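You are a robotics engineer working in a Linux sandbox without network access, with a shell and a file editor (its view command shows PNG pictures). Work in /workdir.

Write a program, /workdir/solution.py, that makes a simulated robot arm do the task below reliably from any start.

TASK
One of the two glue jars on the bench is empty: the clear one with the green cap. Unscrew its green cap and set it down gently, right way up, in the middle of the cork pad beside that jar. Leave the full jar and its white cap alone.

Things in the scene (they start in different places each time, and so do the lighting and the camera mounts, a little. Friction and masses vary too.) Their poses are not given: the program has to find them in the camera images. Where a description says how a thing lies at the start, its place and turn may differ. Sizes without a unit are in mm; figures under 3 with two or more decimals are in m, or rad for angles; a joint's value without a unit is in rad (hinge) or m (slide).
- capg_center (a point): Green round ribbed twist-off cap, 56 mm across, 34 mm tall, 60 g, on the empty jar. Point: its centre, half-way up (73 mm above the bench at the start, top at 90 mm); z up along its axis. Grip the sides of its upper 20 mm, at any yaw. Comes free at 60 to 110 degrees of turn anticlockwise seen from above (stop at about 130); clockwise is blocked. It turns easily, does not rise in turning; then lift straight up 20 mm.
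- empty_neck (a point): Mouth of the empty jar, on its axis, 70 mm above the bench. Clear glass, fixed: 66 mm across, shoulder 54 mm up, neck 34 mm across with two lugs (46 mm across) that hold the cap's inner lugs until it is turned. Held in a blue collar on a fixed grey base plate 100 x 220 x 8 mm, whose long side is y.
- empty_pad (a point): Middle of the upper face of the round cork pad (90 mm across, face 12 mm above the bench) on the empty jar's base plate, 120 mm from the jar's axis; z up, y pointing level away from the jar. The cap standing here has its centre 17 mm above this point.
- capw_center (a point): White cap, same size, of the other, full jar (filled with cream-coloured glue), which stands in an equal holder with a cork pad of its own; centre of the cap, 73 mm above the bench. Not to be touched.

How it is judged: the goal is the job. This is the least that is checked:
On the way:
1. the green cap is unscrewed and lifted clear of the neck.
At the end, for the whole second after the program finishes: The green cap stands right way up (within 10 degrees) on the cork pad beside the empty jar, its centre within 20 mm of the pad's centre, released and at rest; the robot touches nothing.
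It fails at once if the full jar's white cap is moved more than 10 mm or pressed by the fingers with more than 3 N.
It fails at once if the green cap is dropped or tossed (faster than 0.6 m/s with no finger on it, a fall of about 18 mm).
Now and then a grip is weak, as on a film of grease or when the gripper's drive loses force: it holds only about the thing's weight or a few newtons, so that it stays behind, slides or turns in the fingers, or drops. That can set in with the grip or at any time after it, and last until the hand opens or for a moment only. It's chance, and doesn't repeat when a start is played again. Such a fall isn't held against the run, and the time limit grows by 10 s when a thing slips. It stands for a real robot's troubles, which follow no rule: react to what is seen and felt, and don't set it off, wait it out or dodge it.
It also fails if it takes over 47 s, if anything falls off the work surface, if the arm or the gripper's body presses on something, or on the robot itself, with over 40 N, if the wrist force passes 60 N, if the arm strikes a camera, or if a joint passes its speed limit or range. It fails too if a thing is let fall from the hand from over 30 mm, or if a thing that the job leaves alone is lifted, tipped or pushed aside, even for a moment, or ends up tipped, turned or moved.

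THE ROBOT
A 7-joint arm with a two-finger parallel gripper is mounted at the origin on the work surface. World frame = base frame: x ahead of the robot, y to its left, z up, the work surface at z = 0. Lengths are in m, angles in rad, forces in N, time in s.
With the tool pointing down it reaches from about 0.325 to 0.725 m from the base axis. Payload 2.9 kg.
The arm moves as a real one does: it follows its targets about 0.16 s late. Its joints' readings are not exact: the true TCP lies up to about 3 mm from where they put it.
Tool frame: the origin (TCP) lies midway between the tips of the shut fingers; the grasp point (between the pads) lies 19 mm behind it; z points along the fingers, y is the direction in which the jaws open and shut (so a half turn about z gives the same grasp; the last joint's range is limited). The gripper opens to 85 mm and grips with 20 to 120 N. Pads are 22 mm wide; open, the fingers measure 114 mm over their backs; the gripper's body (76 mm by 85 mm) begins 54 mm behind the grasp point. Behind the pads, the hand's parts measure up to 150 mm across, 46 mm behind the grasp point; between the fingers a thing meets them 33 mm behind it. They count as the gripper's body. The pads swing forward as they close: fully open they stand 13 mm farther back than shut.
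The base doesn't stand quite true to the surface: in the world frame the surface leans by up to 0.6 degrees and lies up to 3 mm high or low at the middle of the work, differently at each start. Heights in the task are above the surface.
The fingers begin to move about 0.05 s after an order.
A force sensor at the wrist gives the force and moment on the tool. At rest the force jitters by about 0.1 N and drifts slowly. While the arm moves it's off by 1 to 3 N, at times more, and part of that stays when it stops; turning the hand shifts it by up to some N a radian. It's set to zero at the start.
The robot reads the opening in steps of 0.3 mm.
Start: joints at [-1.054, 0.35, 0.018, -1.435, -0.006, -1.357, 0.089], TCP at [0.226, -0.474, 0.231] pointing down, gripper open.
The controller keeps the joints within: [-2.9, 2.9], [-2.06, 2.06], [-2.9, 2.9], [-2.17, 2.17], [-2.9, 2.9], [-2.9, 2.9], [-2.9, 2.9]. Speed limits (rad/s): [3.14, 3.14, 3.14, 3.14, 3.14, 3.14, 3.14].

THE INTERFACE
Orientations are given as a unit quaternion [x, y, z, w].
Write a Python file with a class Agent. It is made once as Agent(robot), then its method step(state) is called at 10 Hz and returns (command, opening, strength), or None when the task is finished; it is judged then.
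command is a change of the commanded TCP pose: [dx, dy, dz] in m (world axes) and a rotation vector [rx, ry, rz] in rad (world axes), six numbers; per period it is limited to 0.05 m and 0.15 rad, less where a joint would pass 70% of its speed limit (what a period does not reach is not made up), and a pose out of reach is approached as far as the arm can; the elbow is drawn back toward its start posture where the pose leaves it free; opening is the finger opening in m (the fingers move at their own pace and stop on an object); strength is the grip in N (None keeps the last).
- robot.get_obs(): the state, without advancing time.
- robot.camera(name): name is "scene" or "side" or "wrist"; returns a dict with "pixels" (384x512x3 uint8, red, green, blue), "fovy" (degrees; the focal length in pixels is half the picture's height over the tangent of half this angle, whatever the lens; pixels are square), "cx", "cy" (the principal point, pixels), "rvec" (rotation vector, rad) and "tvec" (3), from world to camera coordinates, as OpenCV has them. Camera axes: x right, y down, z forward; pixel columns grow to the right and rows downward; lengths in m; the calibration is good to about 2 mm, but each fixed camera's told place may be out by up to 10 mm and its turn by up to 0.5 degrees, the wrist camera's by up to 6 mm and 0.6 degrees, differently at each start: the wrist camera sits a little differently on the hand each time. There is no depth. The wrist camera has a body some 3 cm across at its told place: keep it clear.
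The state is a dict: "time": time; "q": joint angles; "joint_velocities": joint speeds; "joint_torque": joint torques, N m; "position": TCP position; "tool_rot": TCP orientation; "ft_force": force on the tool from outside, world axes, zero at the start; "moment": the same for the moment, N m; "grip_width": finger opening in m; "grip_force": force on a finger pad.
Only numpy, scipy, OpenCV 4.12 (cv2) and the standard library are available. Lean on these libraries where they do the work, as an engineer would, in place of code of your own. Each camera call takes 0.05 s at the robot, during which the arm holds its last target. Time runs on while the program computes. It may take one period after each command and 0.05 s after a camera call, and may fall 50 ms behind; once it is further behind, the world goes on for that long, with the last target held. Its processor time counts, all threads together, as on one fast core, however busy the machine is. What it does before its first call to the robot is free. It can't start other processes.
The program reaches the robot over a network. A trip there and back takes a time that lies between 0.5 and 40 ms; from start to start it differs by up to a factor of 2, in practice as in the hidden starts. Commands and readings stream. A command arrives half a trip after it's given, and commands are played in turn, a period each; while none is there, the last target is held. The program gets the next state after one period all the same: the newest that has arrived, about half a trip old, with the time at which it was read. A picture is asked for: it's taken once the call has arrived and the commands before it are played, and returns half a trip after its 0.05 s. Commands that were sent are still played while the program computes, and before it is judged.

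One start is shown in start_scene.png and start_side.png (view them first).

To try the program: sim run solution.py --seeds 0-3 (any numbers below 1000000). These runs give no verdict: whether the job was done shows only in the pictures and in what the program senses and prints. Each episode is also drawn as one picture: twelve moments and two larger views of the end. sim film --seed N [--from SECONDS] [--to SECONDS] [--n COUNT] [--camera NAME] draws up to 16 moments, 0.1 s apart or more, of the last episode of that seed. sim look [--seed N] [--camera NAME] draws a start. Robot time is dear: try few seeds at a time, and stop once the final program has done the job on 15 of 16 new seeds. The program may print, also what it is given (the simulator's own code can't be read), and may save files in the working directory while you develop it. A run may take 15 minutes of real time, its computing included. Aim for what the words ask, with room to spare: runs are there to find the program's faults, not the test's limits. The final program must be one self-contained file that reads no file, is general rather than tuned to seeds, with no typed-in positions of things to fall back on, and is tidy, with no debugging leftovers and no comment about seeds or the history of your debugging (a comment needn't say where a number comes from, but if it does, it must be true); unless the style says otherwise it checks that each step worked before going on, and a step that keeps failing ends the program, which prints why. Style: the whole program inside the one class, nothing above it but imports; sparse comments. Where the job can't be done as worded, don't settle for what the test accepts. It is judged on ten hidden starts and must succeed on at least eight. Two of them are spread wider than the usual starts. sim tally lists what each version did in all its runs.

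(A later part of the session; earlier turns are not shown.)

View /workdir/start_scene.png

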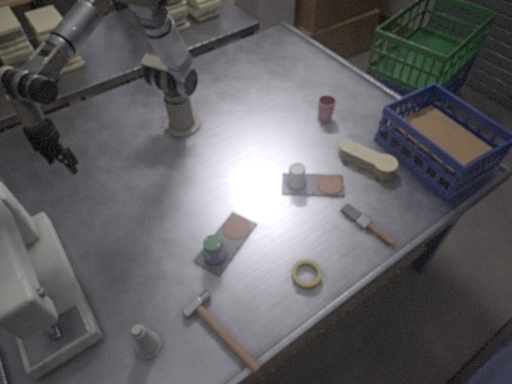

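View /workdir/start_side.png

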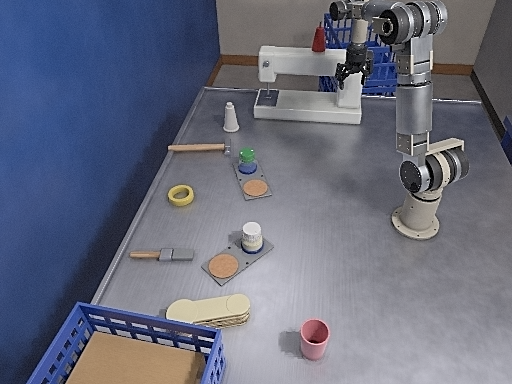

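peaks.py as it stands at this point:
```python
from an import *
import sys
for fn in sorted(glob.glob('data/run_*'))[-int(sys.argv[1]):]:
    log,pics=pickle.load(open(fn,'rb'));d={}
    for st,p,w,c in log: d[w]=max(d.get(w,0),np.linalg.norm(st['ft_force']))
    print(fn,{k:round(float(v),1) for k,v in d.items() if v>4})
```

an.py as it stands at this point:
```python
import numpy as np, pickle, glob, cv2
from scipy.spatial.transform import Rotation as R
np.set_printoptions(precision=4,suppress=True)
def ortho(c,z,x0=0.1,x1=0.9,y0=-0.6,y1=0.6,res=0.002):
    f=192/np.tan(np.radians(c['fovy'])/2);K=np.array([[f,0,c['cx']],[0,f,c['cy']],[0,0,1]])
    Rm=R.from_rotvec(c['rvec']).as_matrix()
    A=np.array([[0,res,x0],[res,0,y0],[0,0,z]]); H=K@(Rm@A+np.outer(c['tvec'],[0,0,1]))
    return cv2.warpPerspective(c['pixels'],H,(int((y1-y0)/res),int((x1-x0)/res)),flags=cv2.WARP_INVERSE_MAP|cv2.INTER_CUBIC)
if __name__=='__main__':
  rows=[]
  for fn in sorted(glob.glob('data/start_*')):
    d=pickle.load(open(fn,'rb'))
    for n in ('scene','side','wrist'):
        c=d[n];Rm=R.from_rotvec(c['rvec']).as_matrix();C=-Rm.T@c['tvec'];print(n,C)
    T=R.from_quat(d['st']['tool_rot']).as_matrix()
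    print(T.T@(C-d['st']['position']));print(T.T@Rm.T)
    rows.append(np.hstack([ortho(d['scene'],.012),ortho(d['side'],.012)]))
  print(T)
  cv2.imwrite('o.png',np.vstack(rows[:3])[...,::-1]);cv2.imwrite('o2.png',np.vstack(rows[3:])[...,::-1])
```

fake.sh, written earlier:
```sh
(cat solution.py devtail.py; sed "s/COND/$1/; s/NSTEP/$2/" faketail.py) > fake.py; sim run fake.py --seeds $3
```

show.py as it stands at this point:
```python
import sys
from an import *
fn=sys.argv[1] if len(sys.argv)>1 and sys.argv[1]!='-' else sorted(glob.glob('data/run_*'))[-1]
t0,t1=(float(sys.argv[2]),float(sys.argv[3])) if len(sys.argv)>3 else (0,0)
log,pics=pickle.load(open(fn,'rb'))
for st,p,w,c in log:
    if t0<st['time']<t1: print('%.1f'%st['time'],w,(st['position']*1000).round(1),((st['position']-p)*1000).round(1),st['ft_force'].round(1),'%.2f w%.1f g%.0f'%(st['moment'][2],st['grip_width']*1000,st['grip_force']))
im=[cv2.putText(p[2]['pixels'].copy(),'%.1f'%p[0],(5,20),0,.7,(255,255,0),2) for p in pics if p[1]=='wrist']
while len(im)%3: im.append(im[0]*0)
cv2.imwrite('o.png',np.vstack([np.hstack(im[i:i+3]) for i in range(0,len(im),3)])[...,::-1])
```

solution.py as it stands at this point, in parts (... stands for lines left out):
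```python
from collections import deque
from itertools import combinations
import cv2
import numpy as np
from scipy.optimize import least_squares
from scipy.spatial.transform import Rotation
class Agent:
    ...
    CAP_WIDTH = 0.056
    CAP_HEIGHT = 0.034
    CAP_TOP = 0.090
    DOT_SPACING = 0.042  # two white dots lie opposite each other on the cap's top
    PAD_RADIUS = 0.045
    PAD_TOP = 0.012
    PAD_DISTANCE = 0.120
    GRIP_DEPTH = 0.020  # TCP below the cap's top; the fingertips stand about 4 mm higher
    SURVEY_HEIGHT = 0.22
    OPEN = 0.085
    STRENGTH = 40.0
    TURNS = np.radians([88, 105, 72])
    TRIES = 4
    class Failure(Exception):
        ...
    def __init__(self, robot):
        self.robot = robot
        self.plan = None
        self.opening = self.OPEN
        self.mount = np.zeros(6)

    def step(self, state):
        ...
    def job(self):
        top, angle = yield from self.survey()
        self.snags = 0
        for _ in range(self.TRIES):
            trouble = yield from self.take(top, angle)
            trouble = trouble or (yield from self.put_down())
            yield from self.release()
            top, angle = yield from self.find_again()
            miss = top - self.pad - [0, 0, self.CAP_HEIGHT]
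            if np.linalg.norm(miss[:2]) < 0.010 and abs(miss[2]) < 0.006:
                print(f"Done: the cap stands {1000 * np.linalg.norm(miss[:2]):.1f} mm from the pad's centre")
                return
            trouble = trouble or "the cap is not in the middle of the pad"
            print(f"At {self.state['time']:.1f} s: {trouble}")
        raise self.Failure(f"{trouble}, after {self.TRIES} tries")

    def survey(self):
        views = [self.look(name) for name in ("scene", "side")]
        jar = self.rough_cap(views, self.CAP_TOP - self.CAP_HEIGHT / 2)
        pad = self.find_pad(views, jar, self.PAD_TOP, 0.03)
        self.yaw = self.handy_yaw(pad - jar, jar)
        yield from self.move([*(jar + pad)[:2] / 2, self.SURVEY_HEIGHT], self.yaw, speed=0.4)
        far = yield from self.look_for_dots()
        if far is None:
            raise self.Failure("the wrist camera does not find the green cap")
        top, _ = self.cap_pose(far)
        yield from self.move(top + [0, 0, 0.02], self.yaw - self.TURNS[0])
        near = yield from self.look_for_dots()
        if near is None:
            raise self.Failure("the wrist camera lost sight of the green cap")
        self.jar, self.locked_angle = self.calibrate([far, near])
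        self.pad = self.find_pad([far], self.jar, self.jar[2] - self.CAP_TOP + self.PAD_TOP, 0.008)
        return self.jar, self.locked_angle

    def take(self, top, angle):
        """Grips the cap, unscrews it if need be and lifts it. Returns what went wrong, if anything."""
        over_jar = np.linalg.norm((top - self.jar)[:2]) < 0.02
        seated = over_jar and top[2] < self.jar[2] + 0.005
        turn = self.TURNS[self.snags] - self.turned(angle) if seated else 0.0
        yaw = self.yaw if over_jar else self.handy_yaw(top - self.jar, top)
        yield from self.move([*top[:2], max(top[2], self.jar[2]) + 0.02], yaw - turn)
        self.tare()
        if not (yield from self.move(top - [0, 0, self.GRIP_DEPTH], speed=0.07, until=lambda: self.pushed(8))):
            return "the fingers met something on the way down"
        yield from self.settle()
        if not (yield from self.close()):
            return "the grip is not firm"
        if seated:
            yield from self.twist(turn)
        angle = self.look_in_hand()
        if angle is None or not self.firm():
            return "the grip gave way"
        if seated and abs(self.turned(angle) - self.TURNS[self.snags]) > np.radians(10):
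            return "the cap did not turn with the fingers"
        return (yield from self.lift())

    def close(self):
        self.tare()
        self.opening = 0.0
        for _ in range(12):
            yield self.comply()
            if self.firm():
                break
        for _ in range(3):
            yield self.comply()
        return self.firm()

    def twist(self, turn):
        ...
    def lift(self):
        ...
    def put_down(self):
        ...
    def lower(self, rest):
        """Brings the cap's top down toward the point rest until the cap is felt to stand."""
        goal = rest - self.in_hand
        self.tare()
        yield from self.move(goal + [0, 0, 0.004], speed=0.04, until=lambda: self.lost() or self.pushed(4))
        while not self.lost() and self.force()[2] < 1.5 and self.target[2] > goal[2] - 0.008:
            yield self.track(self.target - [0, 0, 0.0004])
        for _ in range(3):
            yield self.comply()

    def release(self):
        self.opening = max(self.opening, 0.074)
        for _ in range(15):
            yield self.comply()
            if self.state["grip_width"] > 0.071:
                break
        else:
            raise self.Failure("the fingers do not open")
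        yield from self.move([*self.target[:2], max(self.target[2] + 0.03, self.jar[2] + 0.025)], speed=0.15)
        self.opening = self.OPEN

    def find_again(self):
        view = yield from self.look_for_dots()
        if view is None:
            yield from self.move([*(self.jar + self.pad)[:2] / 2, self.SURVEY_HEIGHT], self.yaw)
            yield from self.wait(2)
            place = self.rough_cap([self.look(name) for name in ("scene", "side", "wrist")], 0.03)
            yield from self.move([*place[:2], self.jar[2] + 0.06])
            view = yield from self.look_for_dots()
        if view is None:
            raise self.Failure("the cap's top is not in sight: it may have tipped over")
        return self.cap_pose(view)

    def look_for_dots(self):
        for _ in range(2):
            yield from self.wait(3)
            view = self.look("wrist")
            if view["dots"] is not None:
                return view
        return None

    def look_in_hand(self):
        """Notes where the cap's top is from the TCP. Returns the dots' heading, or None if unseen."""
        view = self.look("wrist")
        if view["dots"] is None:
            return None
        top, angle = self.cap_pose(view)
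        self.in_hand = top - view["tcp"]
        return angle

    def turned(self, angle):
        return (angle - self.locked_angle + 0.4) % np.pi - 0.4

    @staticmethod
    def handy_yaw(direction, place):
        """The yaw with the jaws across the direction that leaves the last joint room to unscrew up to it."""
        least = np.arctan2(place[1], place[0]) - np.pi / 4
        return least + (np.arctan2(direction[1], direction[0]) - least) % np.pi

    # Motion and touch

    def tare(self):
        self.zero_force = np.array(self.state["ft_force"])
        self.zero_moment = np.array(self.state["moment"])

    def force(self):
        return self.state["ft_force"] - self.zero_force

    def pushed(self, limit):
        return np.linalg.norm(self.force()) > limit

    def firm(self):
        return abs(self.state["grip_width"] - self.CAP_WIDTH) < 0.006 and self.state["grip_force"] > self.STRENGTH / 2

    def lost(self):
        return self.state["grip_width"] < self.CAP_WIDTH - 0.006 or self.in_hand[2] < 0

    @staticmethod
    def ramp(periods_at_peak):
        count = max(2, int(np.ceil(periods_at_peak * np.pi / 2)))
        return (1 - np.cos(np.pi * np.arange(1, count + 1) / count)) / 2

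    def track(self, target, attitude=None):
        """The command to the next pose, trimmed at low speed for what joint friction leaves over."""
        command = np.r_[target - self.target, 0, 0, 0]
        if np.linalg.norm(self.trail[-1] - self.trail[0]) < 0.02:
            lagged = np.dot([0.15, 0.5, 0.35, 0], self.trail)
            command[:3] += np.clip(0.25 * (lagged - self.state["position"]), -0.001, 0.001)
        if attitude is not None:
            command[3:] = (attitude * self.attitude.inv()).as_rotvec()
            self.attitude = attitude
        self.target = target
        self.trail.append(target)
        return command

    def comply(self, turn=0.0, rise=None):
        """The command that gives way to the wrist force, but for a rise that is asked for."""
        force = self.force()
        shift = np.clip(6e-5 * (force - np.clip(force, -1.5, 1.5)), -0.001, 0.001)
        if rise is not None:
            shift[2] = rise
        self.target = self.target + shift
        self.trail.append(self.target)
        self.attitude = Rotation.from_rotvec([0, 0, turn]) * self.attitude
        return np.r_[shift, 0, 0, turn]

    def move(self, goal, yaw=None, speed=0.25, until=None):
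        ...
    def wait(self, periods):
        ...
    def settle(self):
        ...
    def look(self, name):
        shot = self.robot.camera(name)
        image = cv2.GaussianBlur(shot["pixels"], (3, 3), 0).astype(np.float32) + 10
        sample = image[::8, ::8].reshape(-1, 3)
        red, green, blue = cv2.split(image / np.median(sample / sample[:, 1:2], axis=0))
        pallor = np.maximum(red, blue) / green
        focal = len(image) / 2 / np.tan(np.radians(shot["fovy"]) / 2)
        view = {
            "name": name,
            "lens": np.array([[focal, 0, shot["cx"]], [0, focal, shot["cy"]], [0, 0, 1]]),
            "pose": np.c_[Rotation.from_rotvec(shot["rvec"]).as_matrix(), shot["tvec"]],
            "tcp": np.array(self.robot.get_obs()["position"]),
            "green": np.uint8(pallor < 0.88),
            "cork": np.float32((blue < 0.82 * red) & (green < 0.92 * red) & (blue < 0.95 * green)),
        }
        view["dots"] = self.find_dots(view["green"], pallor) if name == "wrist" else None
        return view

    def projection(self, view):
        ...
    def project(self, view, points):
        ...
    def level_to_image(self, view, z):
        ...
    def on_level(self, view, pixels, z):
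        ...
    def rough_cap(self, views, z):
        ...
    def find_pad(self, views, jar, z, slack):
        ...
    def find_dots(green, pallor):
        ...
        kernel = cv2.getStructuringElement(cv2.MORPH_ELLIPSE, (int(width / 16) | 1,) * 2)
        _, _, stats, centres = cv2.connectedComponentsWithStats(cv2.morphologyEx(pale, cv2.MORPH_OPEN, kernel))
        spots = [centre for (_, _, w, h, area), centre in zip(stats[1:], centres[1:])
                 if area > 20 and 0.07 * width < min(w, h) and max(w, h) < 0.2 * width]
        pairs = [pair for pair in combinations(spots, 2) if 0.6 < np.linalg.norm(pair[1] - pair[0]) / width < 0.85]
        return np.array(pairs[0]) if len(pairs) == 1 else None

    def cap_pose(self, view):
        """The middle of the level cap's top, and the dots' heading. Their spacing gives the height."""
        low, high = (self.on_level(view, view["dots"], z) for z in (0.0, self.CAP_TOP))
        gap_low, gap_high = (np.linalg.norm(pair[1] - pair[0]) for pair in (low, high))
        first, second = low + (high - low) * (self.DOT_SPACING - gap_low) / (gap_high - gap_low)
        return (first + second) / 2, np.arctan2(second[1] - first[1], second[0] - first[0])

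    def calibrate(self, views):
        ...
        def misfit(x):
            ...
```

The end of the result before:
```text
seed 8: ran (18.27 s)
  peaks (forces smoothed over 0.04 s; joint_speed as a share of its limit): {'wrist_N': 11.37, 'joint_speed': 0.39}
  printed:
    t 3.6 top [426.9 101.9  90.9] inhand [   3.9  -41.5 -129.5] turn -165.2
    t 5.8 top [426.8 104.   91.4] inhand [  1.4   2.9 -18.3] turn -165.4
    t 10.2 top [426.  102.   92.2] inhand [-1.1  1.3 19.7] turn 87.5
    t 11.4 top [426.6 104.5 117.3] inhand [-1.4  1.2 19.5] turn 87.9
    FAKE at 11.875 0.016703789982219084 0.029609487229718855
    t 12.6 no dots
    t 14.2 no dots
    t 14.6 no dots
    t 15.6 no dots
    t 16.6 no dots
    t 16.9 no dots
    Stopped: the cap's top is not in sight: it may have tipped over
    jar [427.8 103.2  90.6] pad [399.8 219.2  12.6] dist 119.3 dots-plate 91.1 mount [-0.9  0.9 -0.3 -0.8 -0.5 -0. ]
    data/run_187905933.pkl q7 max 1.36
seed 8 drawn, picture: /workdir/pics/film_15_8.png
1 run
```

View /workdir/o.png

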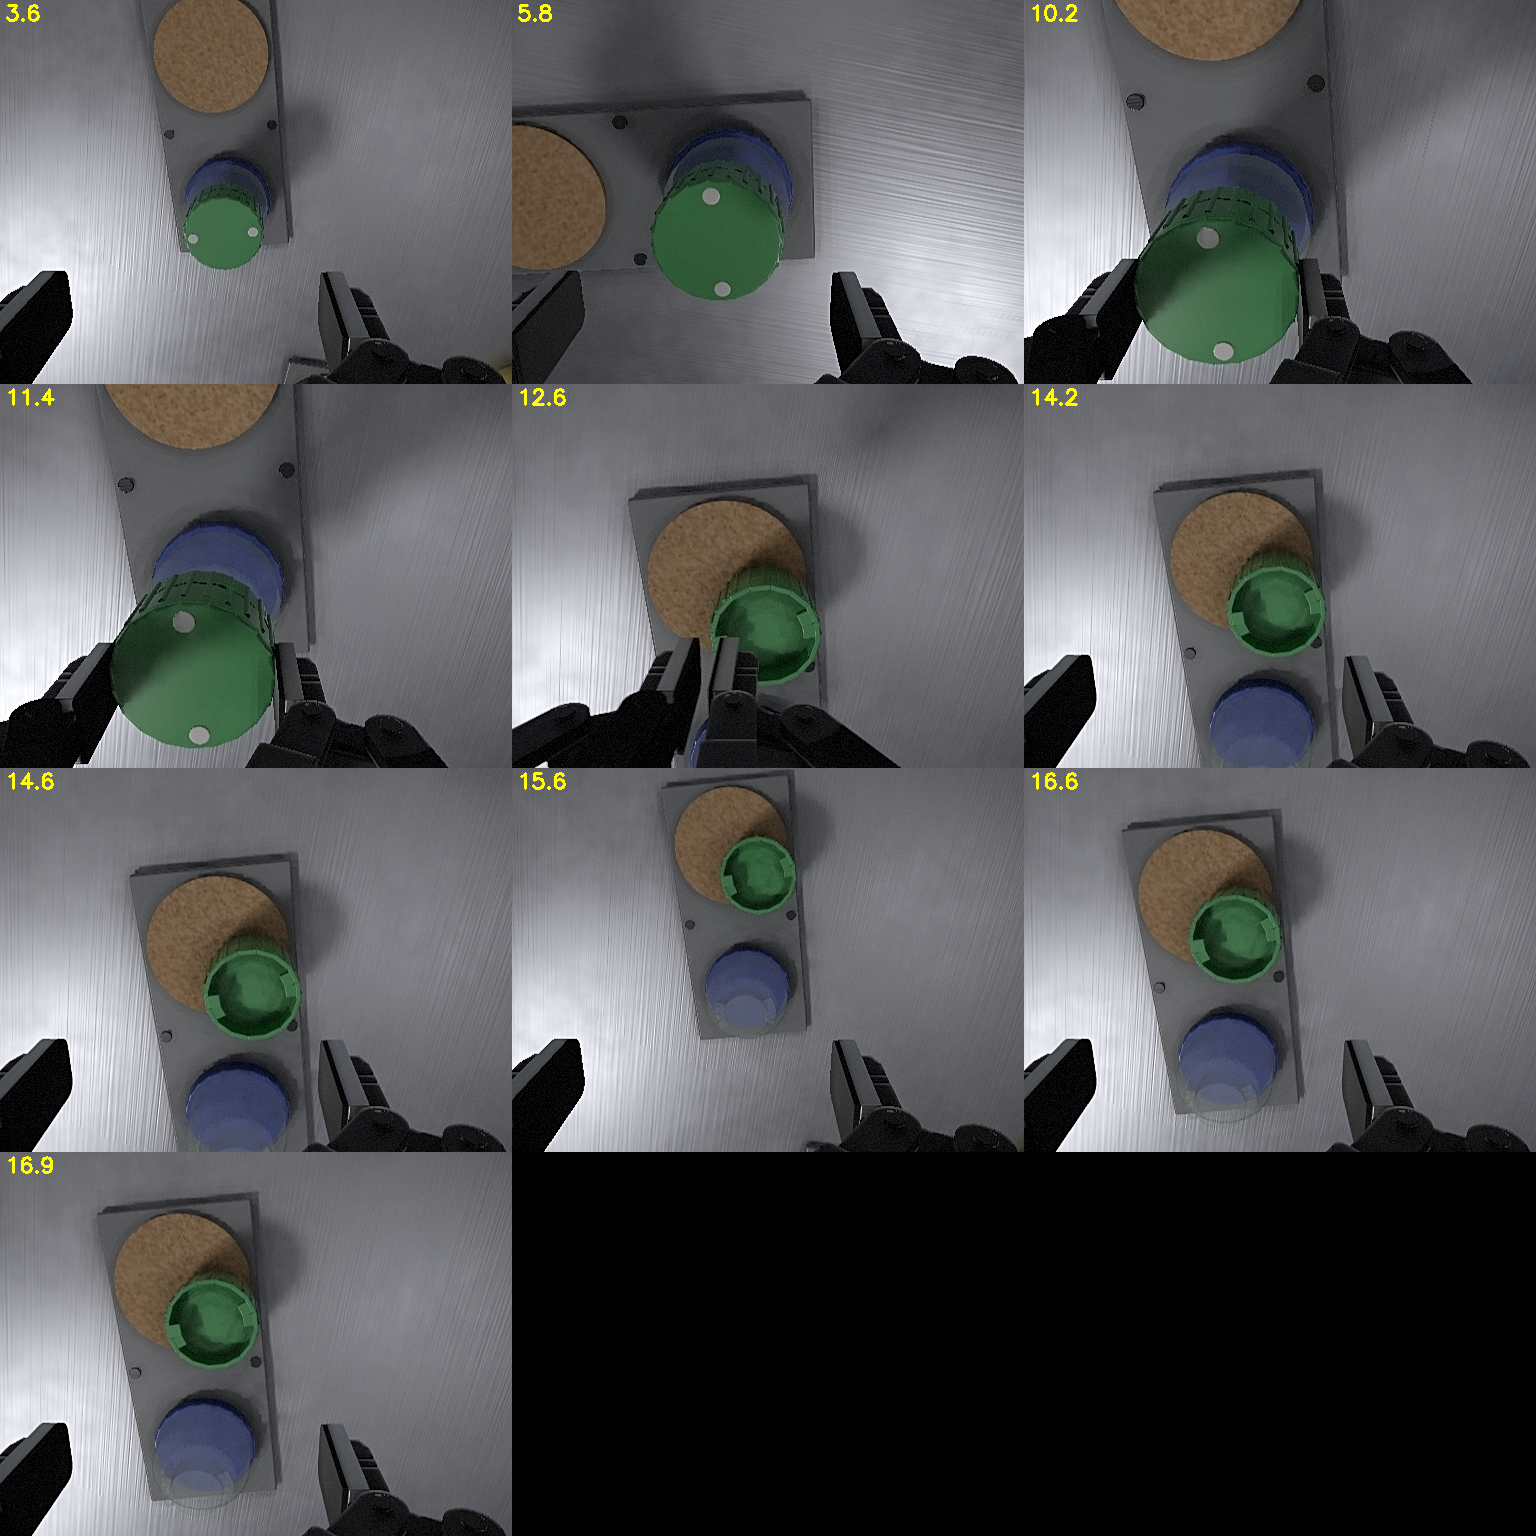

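```bash
cd /workdir; python3 - <<'E'
s=open('solution.py').read()
def rep(a,b):
    global s
    assert s.count(a)==1,a
    s=s.replace(a,b)
def span(a,b,t):
    global s
    s=s[:s.index(a)]+t+s[s.index(b):]
span("        yield from self.move([*(jar + pad)[:2] / 2","        self.jar, self.locked_angle =",'''        yield from self.hover((jar + pad) / 2, self.SURVEY_HEIGHT, self.yaw, ahead=0.015, speed=0.4)
        far = yield from self.sight_cap("from above the plate")
        top, _ = self.cap_pose(far)
        yield from self.hover(top, self.CAP_TOP + 0.022, self.yaw - self.TURNS[0])
        near = yield from self.sight_cap("from just above the jar")
''')
span("        over_jar = np","        self.tare()\n        if not (yield from self.move(top",'''        over_jar = np.linalg.norm((top - self.jar)[:2]) < 0.03
        seated = np.linalg.norm(top - self.jar) < 0.007
        turn = self.TURNS[self.snags] - self.turned(angle) if seated else 0.0
        yaw = self.yaw if over_jar else self.handy_yaw(top - self.jar, top)
        if not seated:
            top = yield from self.triangulate(top, yaw)
        yield from self.hover(top, max(top[2], self.jar[2]) + 0.02, yaw - turn)
''')
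span("        yield from self.move(goal + [0, 0, 0.004]","    def release",'''        yield from self.move(goal + [0, 0, 0.004], speed=0.04, until=lambda: self.lost() or self.pushed(6))
        while not self.lost() and self.force()[2] < (1.8 if self.state["position"][2] < goal[2] + 0.003 else 6):
            if self.target[2] < goal[2] - 0.012:
                self.look_in_hand()  # in a weak grip the cap stands while the fingers slide on
                if abs(self.state["position"][2] + self.in_hand[2] - rest[2]) > 0.006:
                    raise self.Failure("nothing is felt under the cap")
                break
            yield self.track(self.target - [0, 0, 0.0004])
        for _ in range(3):
            yield self.comply()

''')
span("    def find_again","    def look_in_hand",'''    def find_again(self):
        yield from self.wait(3)
        view = self.look("wrist")
        if view["dots"] is None:
            yield from self.hover((self.jar + self.pad) / 2, self.SURVEY_HEIGHT, self.yaw)
            yield from self.wait(2)
            place = self.rough_cap([self.look(name) for name in ("scene", "side", "wrist")], self.CAP_HEIGHT)
            yield from self.hover(place, self.jar[2] + 0.07, self.yaw)
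            view = yield from self.sight_cap("where it lies: it seems to have tipped over")
        return self.cap_pose(view)

    def triangulate(self, top, yaw):
        """The top of a loose cap, which may lean, from two places."""
        if np.linalg.norm((top - (self.jar + self.pad) / 2)[:2]) > 0.17:
            raise self.Failure("the cap lies too far from its plate to be gripped clear of other things")
        views = []
        for ahead in (-0.05, 0.01):
            yield from self.hover(top, max(top[2], self.jar[2]) + 0.03, yaw, ahead)
            views.append((yield from self.sight_cap("before gripping it again")))
        point = cv2.triangulatePoints(*map(self.projection, views), *(view["dots"].mean(axis=0) for view in views))
        return point[:3, 0] / point[3, 0]

    def sight_cap(self, where):
        for _ in range(3):
            yield from self.wait(3)
            view = self.look("wrist")
            if view["dots"] is not None:
                return view
            yield from self.move(self.target + self.attitude.apply([-0.015, 0, -0.005]))
        raise self.Failure(f"the green cap's top is not seen {where}")

''')
rep("    def wait(",'''    def hover(self, place, z, yaw, ahead=0.0, speed=0.25):
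        yield from self.move([place[0] + ahead * np.cos(yaw), place[1] + ahead * np.sin(yaw), z], yaw, speed)

    def wait(''')
rep("        self.snags = 0\n","")
rep("        self.mount = np.zeros(6)\n","        self.mount = np.zeros(6)\n        self.snags = 0\n")
open('solution.py','w').write(s)
E
bash fake.sh "w.startswith('put_down') and off>0.065" 3 9; python3 show.py -; cp o.png o2.png
bash fake.sh "w=='take\/twist' and abs(c[0][5])>0.11" 6 10
bash fake.sh "w=='take\/lift' and z>0.008" 3 11; python3 show.py -; python3 peaks.py 3
```

View /workdir/o2.png

View /workdir/o.png

```text
seed 9: ran (24.79 s)
  peaks (forces smoothed over 0.04 s; joint_speed as a share of its limit): {'wrist_N': 14.8, 'joint_speed': 0.37}
  printed:
    t 3.8 top [ 655.8 -257.    88.3] inhand [  29.1  -79.6 -131.8] turn 15.7
    t 6.0 top [ 654.6 -261.9   89.4] inhand [ -1.6  -6.3 -23.1] turn -164.5
    t 10.4 no dots
    t 11.4 top [ 652.3 -260.7   89. ] inhand [ -2.   -2.4 -25.4] turn 91.1
    At 11.4 s: the grip gave way
    t 14.4 no dots
    t 15.4 top [ 652.1 -260.7   89. ] inhand [ -0.5  -0.2 -25.9] turn 88.2
    At 15.4 s: the grip gave way
    t 17.9 no dots
    t 19.0 top [ 651.8 -260.6   89.2] inhand [ -0.6   0.  -25.1] turn 89.0
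    At 19.0 s: the grip gave way
    t 22.4 no dots
    t 23.4 top [ 651.8 -261.6   89. ] inhand [ -0.3  -1.9 -25.8] turn 88.1
    At 23.4 s: the grip gave way
    Stopped: the grip gave way, after 4 tries
    jar [ 652.4 -258.9   89.6] pad [ 620.4 -142.9   11.6] dist 120.3 dots-plate 90.0 mount [ 3.2 -0.8  0.2  1.2  2.  -0.4]
    data/run_188019455.pkl q7 max 2.18
seed 9 drawn, picture: /workdir/pics/film_16_9.png
1 run
seed 10: ran (23.83 s)
  peaks (forces smoothed over 0.04 s; joint_speed as a share of its limit): {'wrist_N': 14.24, 'joint_speed': 0.36}
  printed:
    t 3.4 top [595.8  78.2  85.6] inhand [ -29.4  -85.6 -134.5] turn 163.3
    t 5.6 top [600.2  84.8  89. ] inhand [  5.9   5.6 -20.6] turn 162.4
    FAKE at 8.55 0.0005544394884164159 0.00013613817463027297
    t 10.1 top [599.7  78.   90. ] inhand [ 0.3  1.8 18.2] turn 70.3
    t 11.1 top [599.6  77.6  87.4] inhand [ -1.6  -2.5 -26.9] turn 70.1
    At 11.1 s: the cap did not turn with the fingers
    t 14.7 top [602.2  78.6  87.5] inhand [-0.8 -1.2 18.9] turn 87.8
    t 16.0 top [600.   76.8 118.9] inhand [-0.9 -1.1 18.7] turn 88.2
    t 17.9 top [641.1 190.8  66. ] inhand [-1.  -1.2 19.1] turn 88.1
    t 22.5 top [642.7 194.8  44.1] inhand [  0.4   0.4 -71.6] turn 88.2
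    Done: the cap stands 2.5 mm from the pad's centre
    jar [600.9  81.   89.7] pad [640.9 193.   11.7] dist 118.9 dots-plate 92.3 mount [-3.1  1.3  0.7 -1.3 -1.9  0.2]
    data/run_188041552.pkl q7 max 0.99
seed 10 drawn, picture: /workdir/pics/film_17_10.png
1 run
seed 11: ran (28.69 s)
  peaks (forces smoothed over 0.04 s; joint_speed as a share of its limit): {'wrist_N': 11.33, 'joint_speed': 0.38}
  printed:
    t 3.4 top [458.8 171.7  84.3] inhand [ -40.4  -63.6 -137.3] turn 156.6
    t 5.6 top [454.2 176.7  84.2] inhand [ -2.5   5.8 -26.1] turn 156.1
    t 10.1 top [456.3 173.8  87.3] inhand [-1.  -0.6 17. ] turn 87.7
    FAKE at 10.6083 0.0008407614294696804 0.009674636761195145
    t 11.0 top [459.6 172.5  85.4] inhand [ 1.1 -3.6 -5.1] turn 87.4
    t 12.7 top [459.9 172.9  85.9] inhand [  1.2  -3.6 -34.4] turn 87.5
    At 12.7 s: the cap slipped while being lifted
    t 15.2 no dots
    t 16.3 top [459.3 173.2  85.7] inhand [ -0.7   0.4 -27.4] turn 87.8
    At 16.3 s: the grip gave way
    t 18.9 no dots
    t 19.9 top [457.6 173.4  85.6] inhand [ -2.6  -0.6 -28.2] turn 88.3
    At 19.9 s: the grip gave way
    t 22.5 top [456.9 173.9  85.9] inhand [-0.5  0.4 20.1] turn 87.9
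    t 23.9 no dots
    t 27.3 top [457.1 174.8  86.1] inhand [ -0.1   0.2 -27.2] turn 88.0
    At 27.3 s: the cap slipped while being lifted
    Stopped: the cap slipped while being lifted, after 4 tries
    jar [458.7 176.6  88.2] pad [514.7 281.6  10.2] dist 119.0 dots-plate 94.3 mount [ 1.9  2.3  2.6 -0.5  1.9 -0.6]
    data/run_188070080.pkl q7 max 0.93
seed 11 drawn, picture: /workdir/pics/film_18_11.png
1 run
data/run_188019455.pkl {'take/close': 6.2, 'take/twist': 14.9, 'release': 6.2}
data/run_188041552.pkl {'take/close': 6.9, 'take/twist': 12.5, 'release': 14.3, 'take/lift': 6.9, 'put_down/lower': 14.4}
data/run_188070080.pkl {'take/close': 9.8, 'take/twist': 10.8, 'take/lift': 6.1, 'release': 4.9}
```

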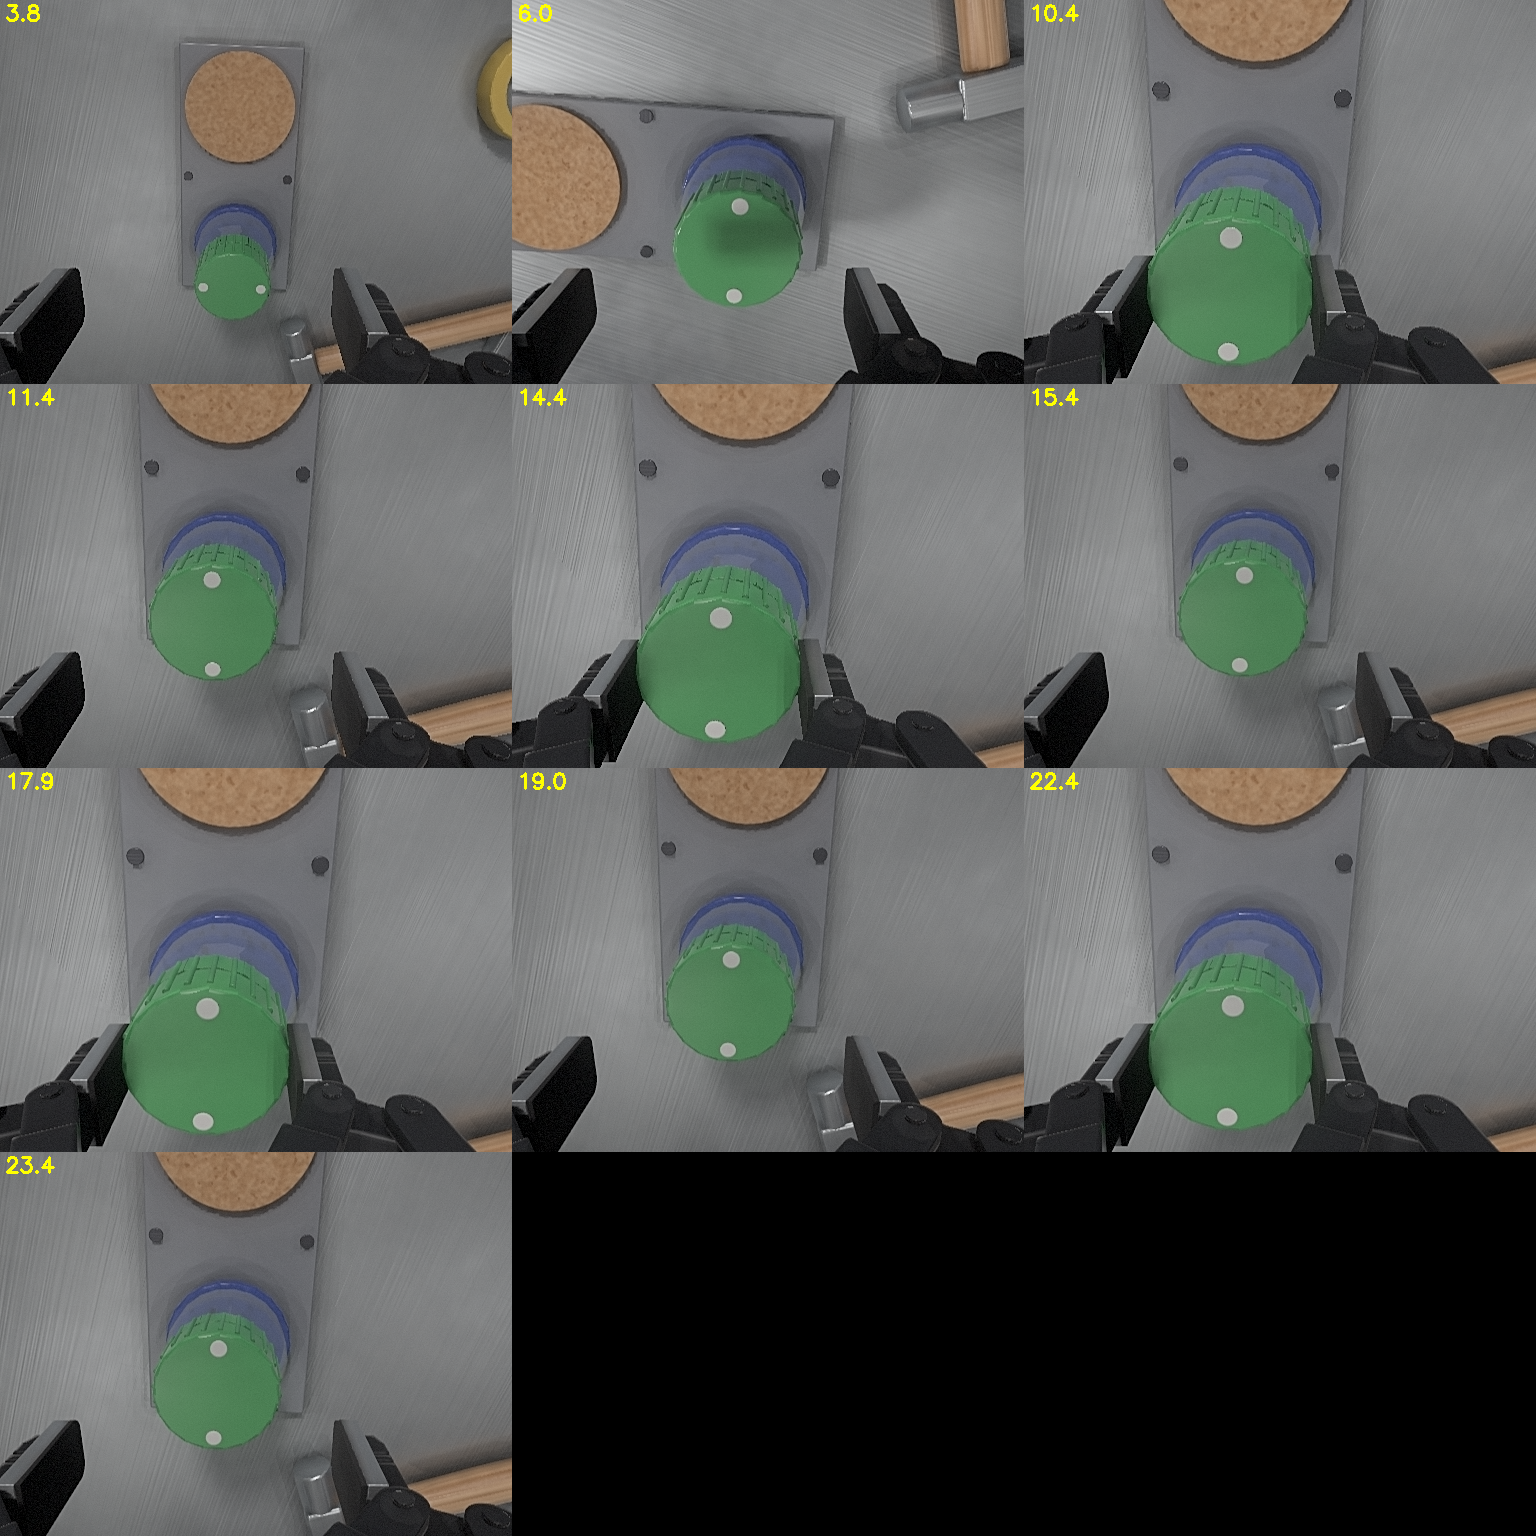

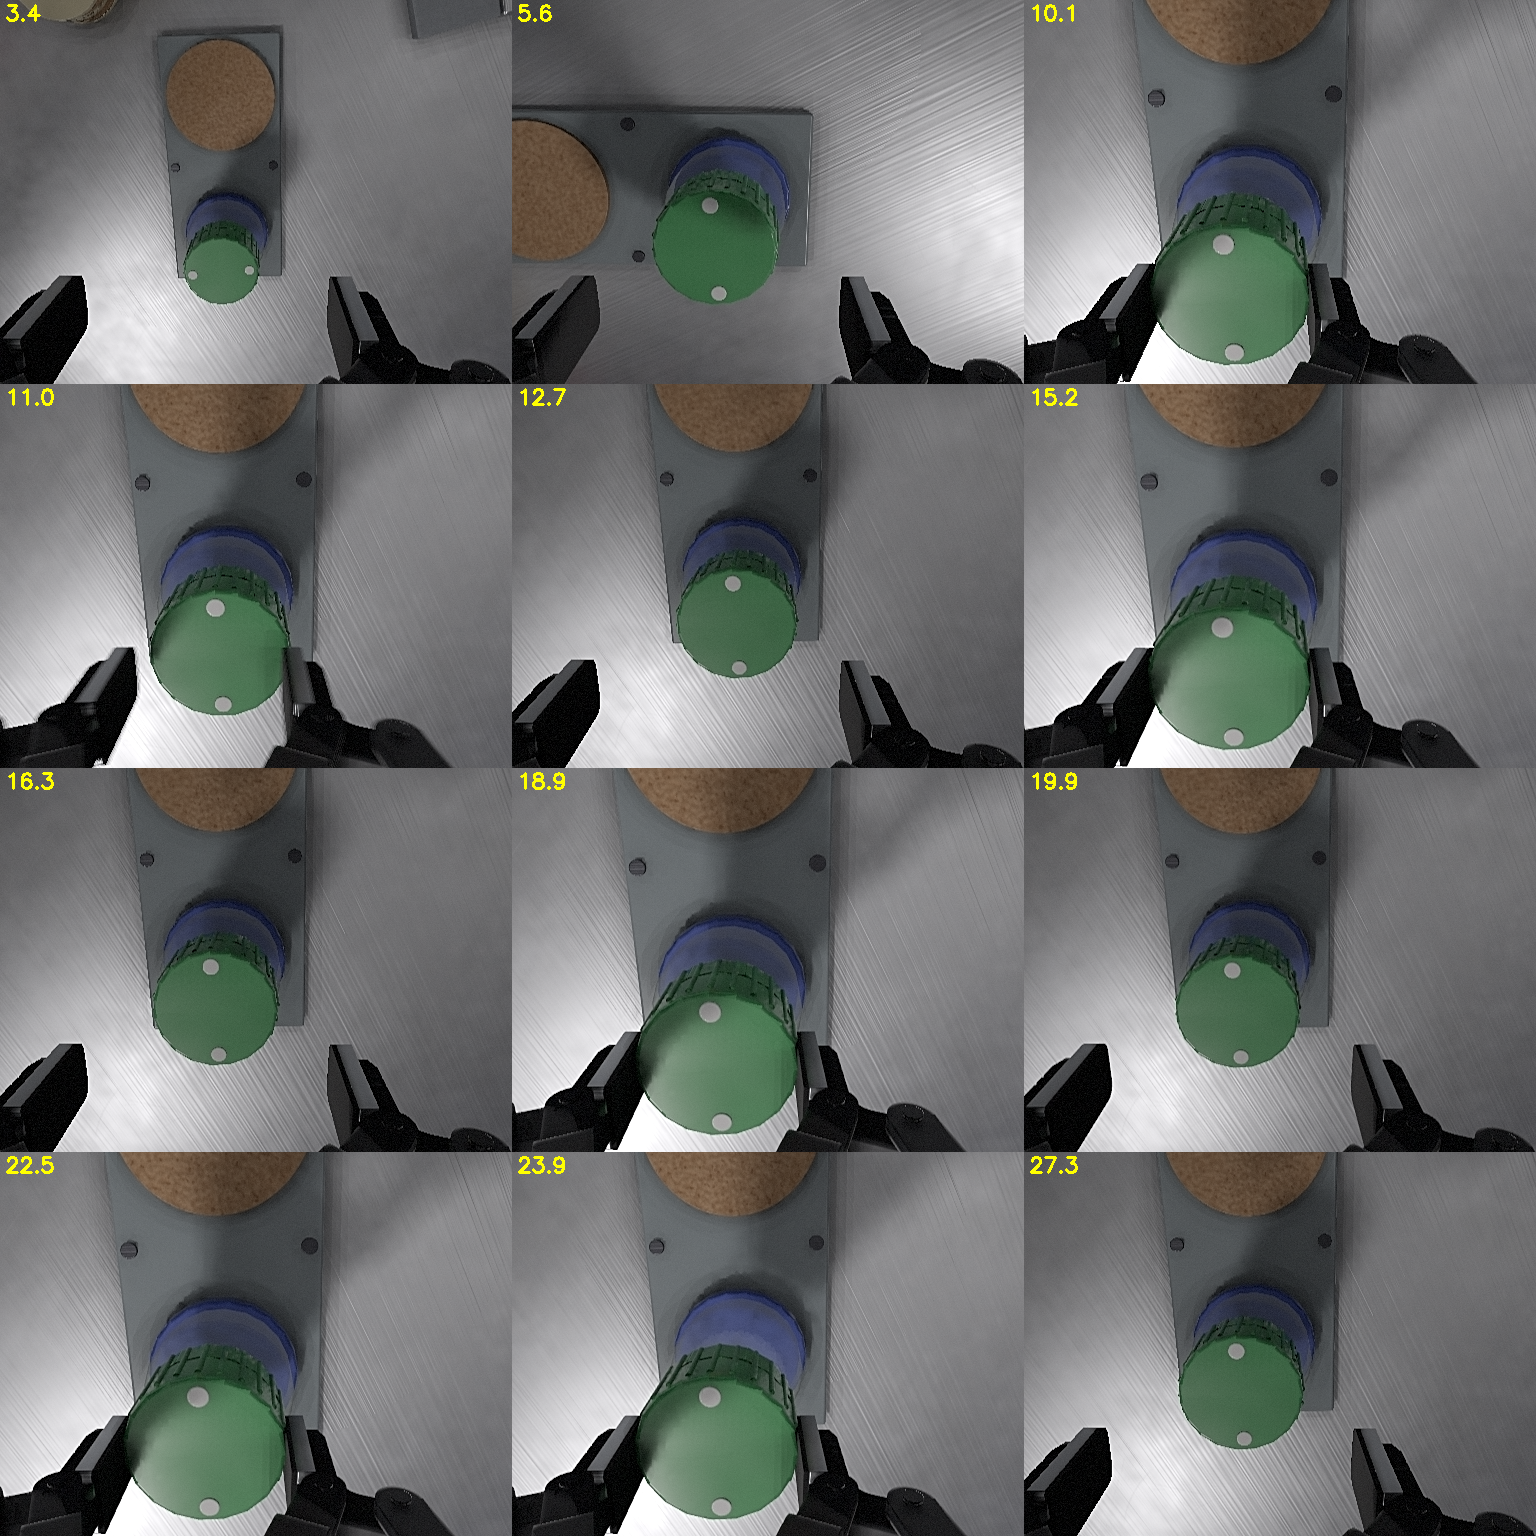

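```bash
cd /workdir; python3 - <<'E'
s=open('solution.py').read()
a=s.index("    @staticmethod\n    def find_dots"); b=s.index("    def cap_pose")
s=s[:a]+'''    @staticmethod
    def find_dots(green, red):
        """The pixels of the cap's dots: two like, bright, round spots with green between them. Or None."""
        outlines, _ = cv2.findContours(green, cv2.RETR_EXTERNAL, cv2.CHAIN_APPROX_SIMPLE)
        if not outlines:
            return None
        x, y, w, h = cv2.boundingRect(max(outlines, key=cv2.contourArea))
        left, upper = max(x - 30, 0), max(y - 30, 0)
        options = cv2.SimpleBlobDetector_Params()
        options.blobColor, options.minArea, options.maxArea = 255, 25, 900
        options.minThreshold, options.maxThreshold, options.thresholdStep = 30, 255, 6
        options.minInertiaRatio, options.minConvexity = 0.5, 0.9
        spots = cv2.SimpleBlobDetector_create(options).detect(red[upper:y + h + 30, left:x + w + 30])
        pairs = []
        for one, other in combinations(spots, 2):
            dots = np.array([one.pt, other.pt]) + [left, upper]
            gap = np.linalg.norm(dots[1] - dots[0])
            misfit = max(abs(np.log(5.6 * spot.size / gap)) for spot in (one, other))
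            columns, rows = np.linspace(*dots, 20).astype(int).T
            if misfit < 0.25 and gap > 0.5 * min(w, h) and green[rows, columns].mean() > 0.3:
                pairs.append((misfit, dots))
        return min(pairs, key=lambda pair: pair[0])[1] if pairs else None

'''+s[b:]
s=s.replace('''        image = cv2.GaussianBlur(shot["pixels"], (3, 3), 0).astype(np.float32) + 10
''','''        pixels = cv2.GaussianBlur(shot["pixels"], (3, 3), 0)
        image = pixels.astype(np.float32) + 10
''').replace("        pallor = np.maximum(red, blue) / green\n","").replace("np.uint8(pallor < 0.88)","np.uint8(np.maximum(red, blue) < 0.9 * green)").replace('view["green"], pallor)','view["green"], pixels[..., 0])')
open('solution.py','w').write(s)
E
cat > vt.py <<'E'
from an import *
import time
from solution import Agent
rng=np.random.default_rng(0)
class Rb:
    def camera(s,n): return s.shot
    def get_obs(s): return {'position':np.zeros(3)}
r=Rb();A=Agent(r)
def run(shot,px,n='wrist'):
    r.shot=dict(shot,pixels=np.clip(px,0,255).astype(np.uint8));return A.look(n)
yy,xx=np.mgrid[:384,:512]
st={};T=[]
for fn in sorted(glob.glob('data/run_*')):
    log,pics=pickle.load(open(fn,'rb'));zs=[]
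    for t,n,shot,tcp,m in pics:
        if n!='wrist':continue
        px=shot['pixels'].astype(np.float32);t0=time.process_time();v=run(shot,px);T.append(time.process_time()-t0);A.mount=pics[-1][4]
        if v['dots'] is None: zs.append('NONE');continue
        top=A.cap_pose(v)[0];zs.append('%.1f'%(top[2]*1000))
        c=v['dots'].mean(0)+rng.normal(0,30,2)
        gl=np.exp(-((xx-c[0])**2+(yy-c[1])**2)/2/50**2)[...,None]
        sh=1-.5/(1+np.exp(((xx-c[0])*rng.normal()+(yy-c[1])*rng.normal()).clip(-200,200)/8))
        for k,p in dict(dark=px*.45,bright=px*1.5,noise=px+rng.normal(0,7,px.shape),blur=cv2.GaussianBlur(px,(0,0),1.6),tint=px*[1.15,1,.8],glare=255*((px/255)**2.2+.2*gl)**(1/2.2),shadow=px*sh[...,None]).items():
            w=run(shot,p);st.setdefault(k,[]).append(np.nan if w['dots'] is None else 1000*np.linalg.norm(A.cap_pose(w)[0]-top))
    print(fn,*zs)
for k,e in st.items(): print(k,np.isnan(e).sum(),'of',len(e),np.nanpercentile(e,[50,95,100]))
print(np.mean(T))
E
python3 vt.py; python3 show.py data/run_188041552.pkl 17.8 21.5
```

```text
data/run_187797403.pkl 89.2 89.4 89.5 114.9 65.5 46.8
data/run_187836395.pkl 89.3 88.2 88.9 113.5 66.0 45.8
data/run_187836609.pkl 86.3 86.2 86.1 115.5 63.1 42.6
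data/run_187837459.pkl 86.0 86.7 89.2 115.0 64.0 43.2
data/run_187837953.pkl 87.9 88.7 89.2 115.1 65.0 43.2
data/run_187851713.pkl 89.9 90.1 92.6 118.5 68.3 45.8
data/run_187851963.pkl 93.8 95.1 96.1 121.6 72.2 49.5
data/run_187905933.pkl 90.1 90.7 92.9 117.8 NONE NONE NONE NONE NONE NONE
data/run_188019455.pkl 89.2 90.5 93.7 89.1 89.2 89.3 89.4 89.4 89.2 89.3
data/run_188041552.pkl 87.2 88.8 90.0 88.1 87.5 119.1 66.6 43.1
data/run_188070080.pkl NONE 85.4 87.3 85.7 85.8 85.5 86.0 85.5 85.9 85.5 112.9 86.1
dark 0 of 75 [0.0462 0.2251 0.5377]
bright 0 of 75 [0.0343 0.1251 0.1704]
noise 0 of 75 [0.0552 0.2563 0.4154]
blur 16 of 75 [0.1853 0.7426 0.7987]
tint 1 of 75 [0.0308 0.101  0.1331]
glare 1 of 75 [0.4923 0.8971 1.3588]
shadow 0 of 75 [0.1553 0.8703 1.544 ]
0.00579772135365857
17.9 put_down/lower/move [642.1 192.   47.6] [ 1.1 -1.   2.9] [ 0.2 -0.4 -1.1] -0.01 w54.6 g42
18.1 put_down/lower/move [642.  191.9  46.3] [ 0.8 -1.4  4.4] [-0.  -0.4 -0.7] -0.00 w54.6 g42
18.2 put_down/lower/move [641.9 191.9  45.3] [ 0.5 -1.7  7.1] [-0.1 -0.7 -0.9] -0.02 w54.6 g42
18.3 put_down/lower/move [641.5 192.6  43. ] [-0.1 -1.2  8.6] [ 0.2 -0.4 -0.8] 0.00 w54.6 g42
18.4 put_down/lower/move [641.3 193.3  39.7] [-0.6 -0.8  8.1] [ 0.1 -0.3 -0.6] 0.00 w54.6 g42
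18.5 put_down/lower/move [641.2 193.8  36.3] [-0.7 -0.3  5.7] [-0.2 -0.3 -0.9] -0.01 w54.6 g42
18.6 put_down/lower [641.2 194.1  33.5] [-0.7 -0.   3.2] [-0.2 -0.5 -1.2] 0.01 w54.6 g42
18.7 put_down/lower [641.3 194.3  31.9] [-0.6  0.2  2. ] [-0.1 -0.4 -1.2] -0.01 w54.6 g42
18.8 put_down/lower [641.5 194.4  31.1] [-0.5  0.2  1.6] [-0.2 -0.5 -1. ] -0.01 w54.6 g42
18.9 put_down/lower [641.5 194.3  30.5] [-0.4  0.1  1.4] [ 0.  -0.4 -1. ] -0.03 w54.6 g42
19.0 put_down/lower [641.5 194.2  29.9] [-0.4  0.   1.3] [-0.2 -0.4 -0.9] -0.00 w54.6 g42
19.1 put_down/lower [641.5 194.2  29.3] [-0.4 -0.   1.1] [-0.2 -0.3 -0.7] -0.02 w54.6 g42
19.2 put_down/lower [641.5 194.1  28.8] [-0.5 -0.   0.9] [-0.2 -0.4 -0.9] 0.00 w54.6 g42
19.3 put_down/lower [641.5 194.   28.2] [-0.5 -0.1  0.8] [ 0.  -0.3 -0.6] 0.00 w54.6 g42
19.4 put_down/lower [641.4 194.   27.7] [-0.5 -0.1  0.7] [ 0.  -0.2 -0.8] 0.00 w54.6 g42
19.5 put_down/lower [641.3 194.   27.2] [-0.6 -0.2  0.6] [-0.  -0.5 -0.5] -0.02 w54.6 g42
19.6 put_down/lower [641.3 194.   26.8] [-0.7 -0.2  0.6] [ 0.  -0.6 -0.8] -0.01 w54.6 g42
19.7 put_down/lower [641.2 193.9  26.3] [-0.8 -0.2  0.5] [-0.1 -0.4 -0.9] -0.01 w54.6 g42
19.8 put_down/lower [641.5 194.   26.2] [-0.5 -0.1  0.8] [ 0.  -0.3 -0.9] -0.01 w54.6 g42
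19.9 put_down/lower [642.1 194.2  26.4] [0.2 0.  1.4] [-0.  -0.4 -0.6] 0.00 w54.6 g42
20.0 put_down/lower [642.6 194.4  26.3] [0.7 0.2 1.7] [-0.2 -0.5 -0.8] 0.01 w54.6 g42
20.1 put_down/lower [642.8 194.4  26. ] [0.9 0.2 1.8] [-0.2 -0.3 -0.9] 0.00 w54.6 g42
20.2 put_down/lower [643.  194.5  25.7] [1.1 0.4 1.9] [ 0.  -0.4 -0.9] 0.01 w54.6 g42
20.3 put_down/lower [643.3 194.6  25.6] [1.4 0.5 2.1] [ 0.1 -0.3 -0.8] -0.02 w54.6 g42
20.4 put_down/lower [643.7 194.8  25.5] [1.8 0.6 2.5] [ 0.1 -0.5 -0.8] -0.02 w54.6 g42
20.5 put_down/lower [644.2 194.9  25.5] [2.3 0.8 2.8] [-0.1 -0.6 -0.8] -0.02 w54.6 g42
20.6 put_down/lower [643.9 194.8  24.8] [2.  0.7 2.6] [-0.  -0.4 -0.2] -0.00 w54.6 g42
20.7 put_down/lower [643.9 194.8  24.6] [1.9 0.6 1.9] [0.5 0.3 8. ] -0.02 w54.6 g43
20.8 put_down/lower [643.8 194.8  24.4] [1.9 0.6 0.9] [ 0.   0.5 13.3] -0.02 w54.6 g44
20.9 put_down/lower [643.8 194.8  24.3] [1.9 0.6 0. ] [ 0.2  0.6 14.4] -0.03 w54.6 g44
21.0 release [643.9 194.8  24.4] [ 1.9  0.6 -0.7] [ 0.3  0.6 14.3] -0.03 w54.6 g44
21.1 release [642.8 194.5  22.9] [ 0.9  0.4 -2.2] [ 0.8 -0.  -0.3] -0.02 w59.4 g0
21.2 release/move [641.3 194.2  22.3] [-0.6 -0.  -5.1] [0.5 0.  0.3] 0.00 w73.1 g0
21.3 release/move [640.7 193.8  22.3] [ -1.2  -0.4 -11.3] [ 0.2 -0.7  0.6] 0.00 w74.0 g0
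21.4 release/move [639.3 193.2  22.3] [ -2.6  -0.9 -21.3] [ 0.4 -0.3 -0.1] 0.00 w74.0 g0
21.5 release/move [637.1 192.5  25.5] [ -4.8  -1.6 -30.5] [ 0.2 -0.2 -1.2] -0.01 w74.0 g0
```

```bash
cd /workdir; sed -i 's/255, 25, 900/255, 15, 900/; s/minConvexity = 0.5, 0.9/minConvexity = 0.45, 0.85/; s/yield self.track(self.target - \[0, 0, 0.0004\])/yield self.comply(rise=-0.0005)/; s/goal\[2\] - 0.012/goal[2] - 0.014/' solution.py; python3 vt.py
sed 's/            columns, rows = np.linspace/            if misfit<.6: print("  gap %.0f ratio %.2f %.2f wh %.2f"%(gap,gap\/one.size,gap\/other.size,gap\/min(w,h)),len(spots))\n&/' solution.py > s_dbg.py
python3 - <<'E'
from an import *
from s_dbg import Agent
class Rb:
    def camera(s,n): return s.shot
    def get_obs(s): return {'position':np.zeros(3)}
r=Rb();A=Agent(r)
for fn in sorted(glob.glob('data/run_*')):
    log,pics=pickle.load(open(fn,'rb'));print(fn)
    for p in pics[2:5]: r.shot=p[2];A.look('wrist')
E
```

```text
data/run_187797403.pkl 89.2 89.4 89.5 114.9 65.5 46.8
data/run_187836395.pkl 89.3 88.1 88.8 113.5 66.0 45.9
data/run_187836609.pkl 86.3 86.2 86.1 115.5 63.1 42.6
data/run_187837459.pkl 86.0 86.7 89.2 115.0 64.0 43.2
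data/run_187837953.pkl 87.8 88.7 89.3 115.1 65.0 43.2
data/run_187851713.pkl 89.9 90.1 92.6 118.5 68.3 45.8
data/run_187851963.pkl 93.8 95.1 96.1 121.6 72.2 49.5
data/run_187905933.pkl 90.1 90.7 92.9 117.9 NONE NONE NONE NONE NONE NONE
data/run_188019455.pkl 89.1 90.5 93.6 89.1 89.2 89.3 89.4 89.4 89.2 89.3
data/run_188041552.pkl 87.2 88.8 90.0 88.1 87.5 119.1 66.6 43.1
data/run_188070080.pkl NONE 85.4 87.3 85.7 85.8 85.5 86.0 85.5 85.9 85.5 112.9 86.1
dark 1 of 75 [0.0627 0.208  0.5405]
bright 1 of 75 [0.0345 0.1276 0.2681]
noise 0 of 75 [0.0622 0.2815 0.3568]
blur 20 of 75 [0.1652 0.5676 0.7743]
tint 1 of 75 [0.0329 0.1321 0.3622]
glare 1 of 75 [0.5052 0.9056 1.3588]
shadow 0 of 75 [0.1828 0.9391 1.6682]
0.00591294351219511
data/run_187797403.pkl
  gap 66 ratio 6.37 6.36 wh 0.75 2
  gap 94 ratio 6.33 5.70 wh 0.69 2
  gap 111 ratio 5.48 6.43 wh 0.67 2
data/run_187836395.pkl
  gap 59 ratio 7.07 6.52 wh 0.72 2
  gap 91 ratio 6.37 5.63 wh 0.68 2
  gap 112 ratio 6.23 5.34 wh 0.65 2
data/run_187836609.pkl
  gap 58 ratio 6.77 6.89 wh 0.72 2
  gap 103 ratio 6.16 7.54 wh 0.76 3
  gap 94 ratio 5.64 6.38 wh 0.69 3
  gap 97 ratio 7.14 6.61 wh 0.72 3
  gap 112 ratio 6.26 5.49 wh 0.64 2
data/run_187837459.pkl
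  gap 57 ratio 6.54 6.75 wh 0.73 2
  gap 90 ratio 5.65 6.52 wh 0.68 2
  gap 111 ratio 5.41 6.25 wh 0.67 2
data/run_187837953.pkl
  gap 58 ratio 6.93 7.04 wh 0.74 2
  gap 95 ratio 6.48 5.80 wh 0.69 2
  gap 113 ratio 5.55 6.49 wh 0.68 2
data/run_187851713.pkl
  gap 59 ratio 6.88 6.97 wh 0.73 2
  gap 93 ratio 6.31 5.72 wh 0.69 2
  gap 115 ratio 6.49 5.43 wh 0.68 2
data/run_187851963.pkl
  gap 60 ratio 7.01 7.00 wh 0.74 2
  gap 93 ratio 5.85 6.71 wh 0.69 2
  gap 117 ratio 5.40 6.40 wh 0.67 2
data/run_187905933.pkl
  gap 60 ratio 6.68 7.13 wh 0.74 2
  gap 94 ratio 6.48 5.73 wh 0.69 2
  gap 115 ratio 5.61 6.38 wh 0.68 2
data/run_188019455.pkl
  gap 58 ratio 6.74 6.86 wh 0.73 2
  gap 90 ratio 5.73 6.45 wh 0.69 2
  gap 114 ratio 6.25 5.39 wh 0.63 2
data/run_188041552.pkl
  gap 57 ratio 7.04 6.84 wh 0.73 2
  gap 93 ratio 5.75 6.84 wh 0.69 2
  gap 111 ratio 6.38 5.41 wh 0.66 3
  gap 121 ratio 5.88 8.69 wh 0.72 3
data/run_188070080.pkl
  gap 57 ratio 6.97 7.55 wh 0.74 2
  gap 88 ratio 5.69 6.48 wh 0.68 2
  gap 108 ratio 5.60 6.46 wh 0.66 2
```

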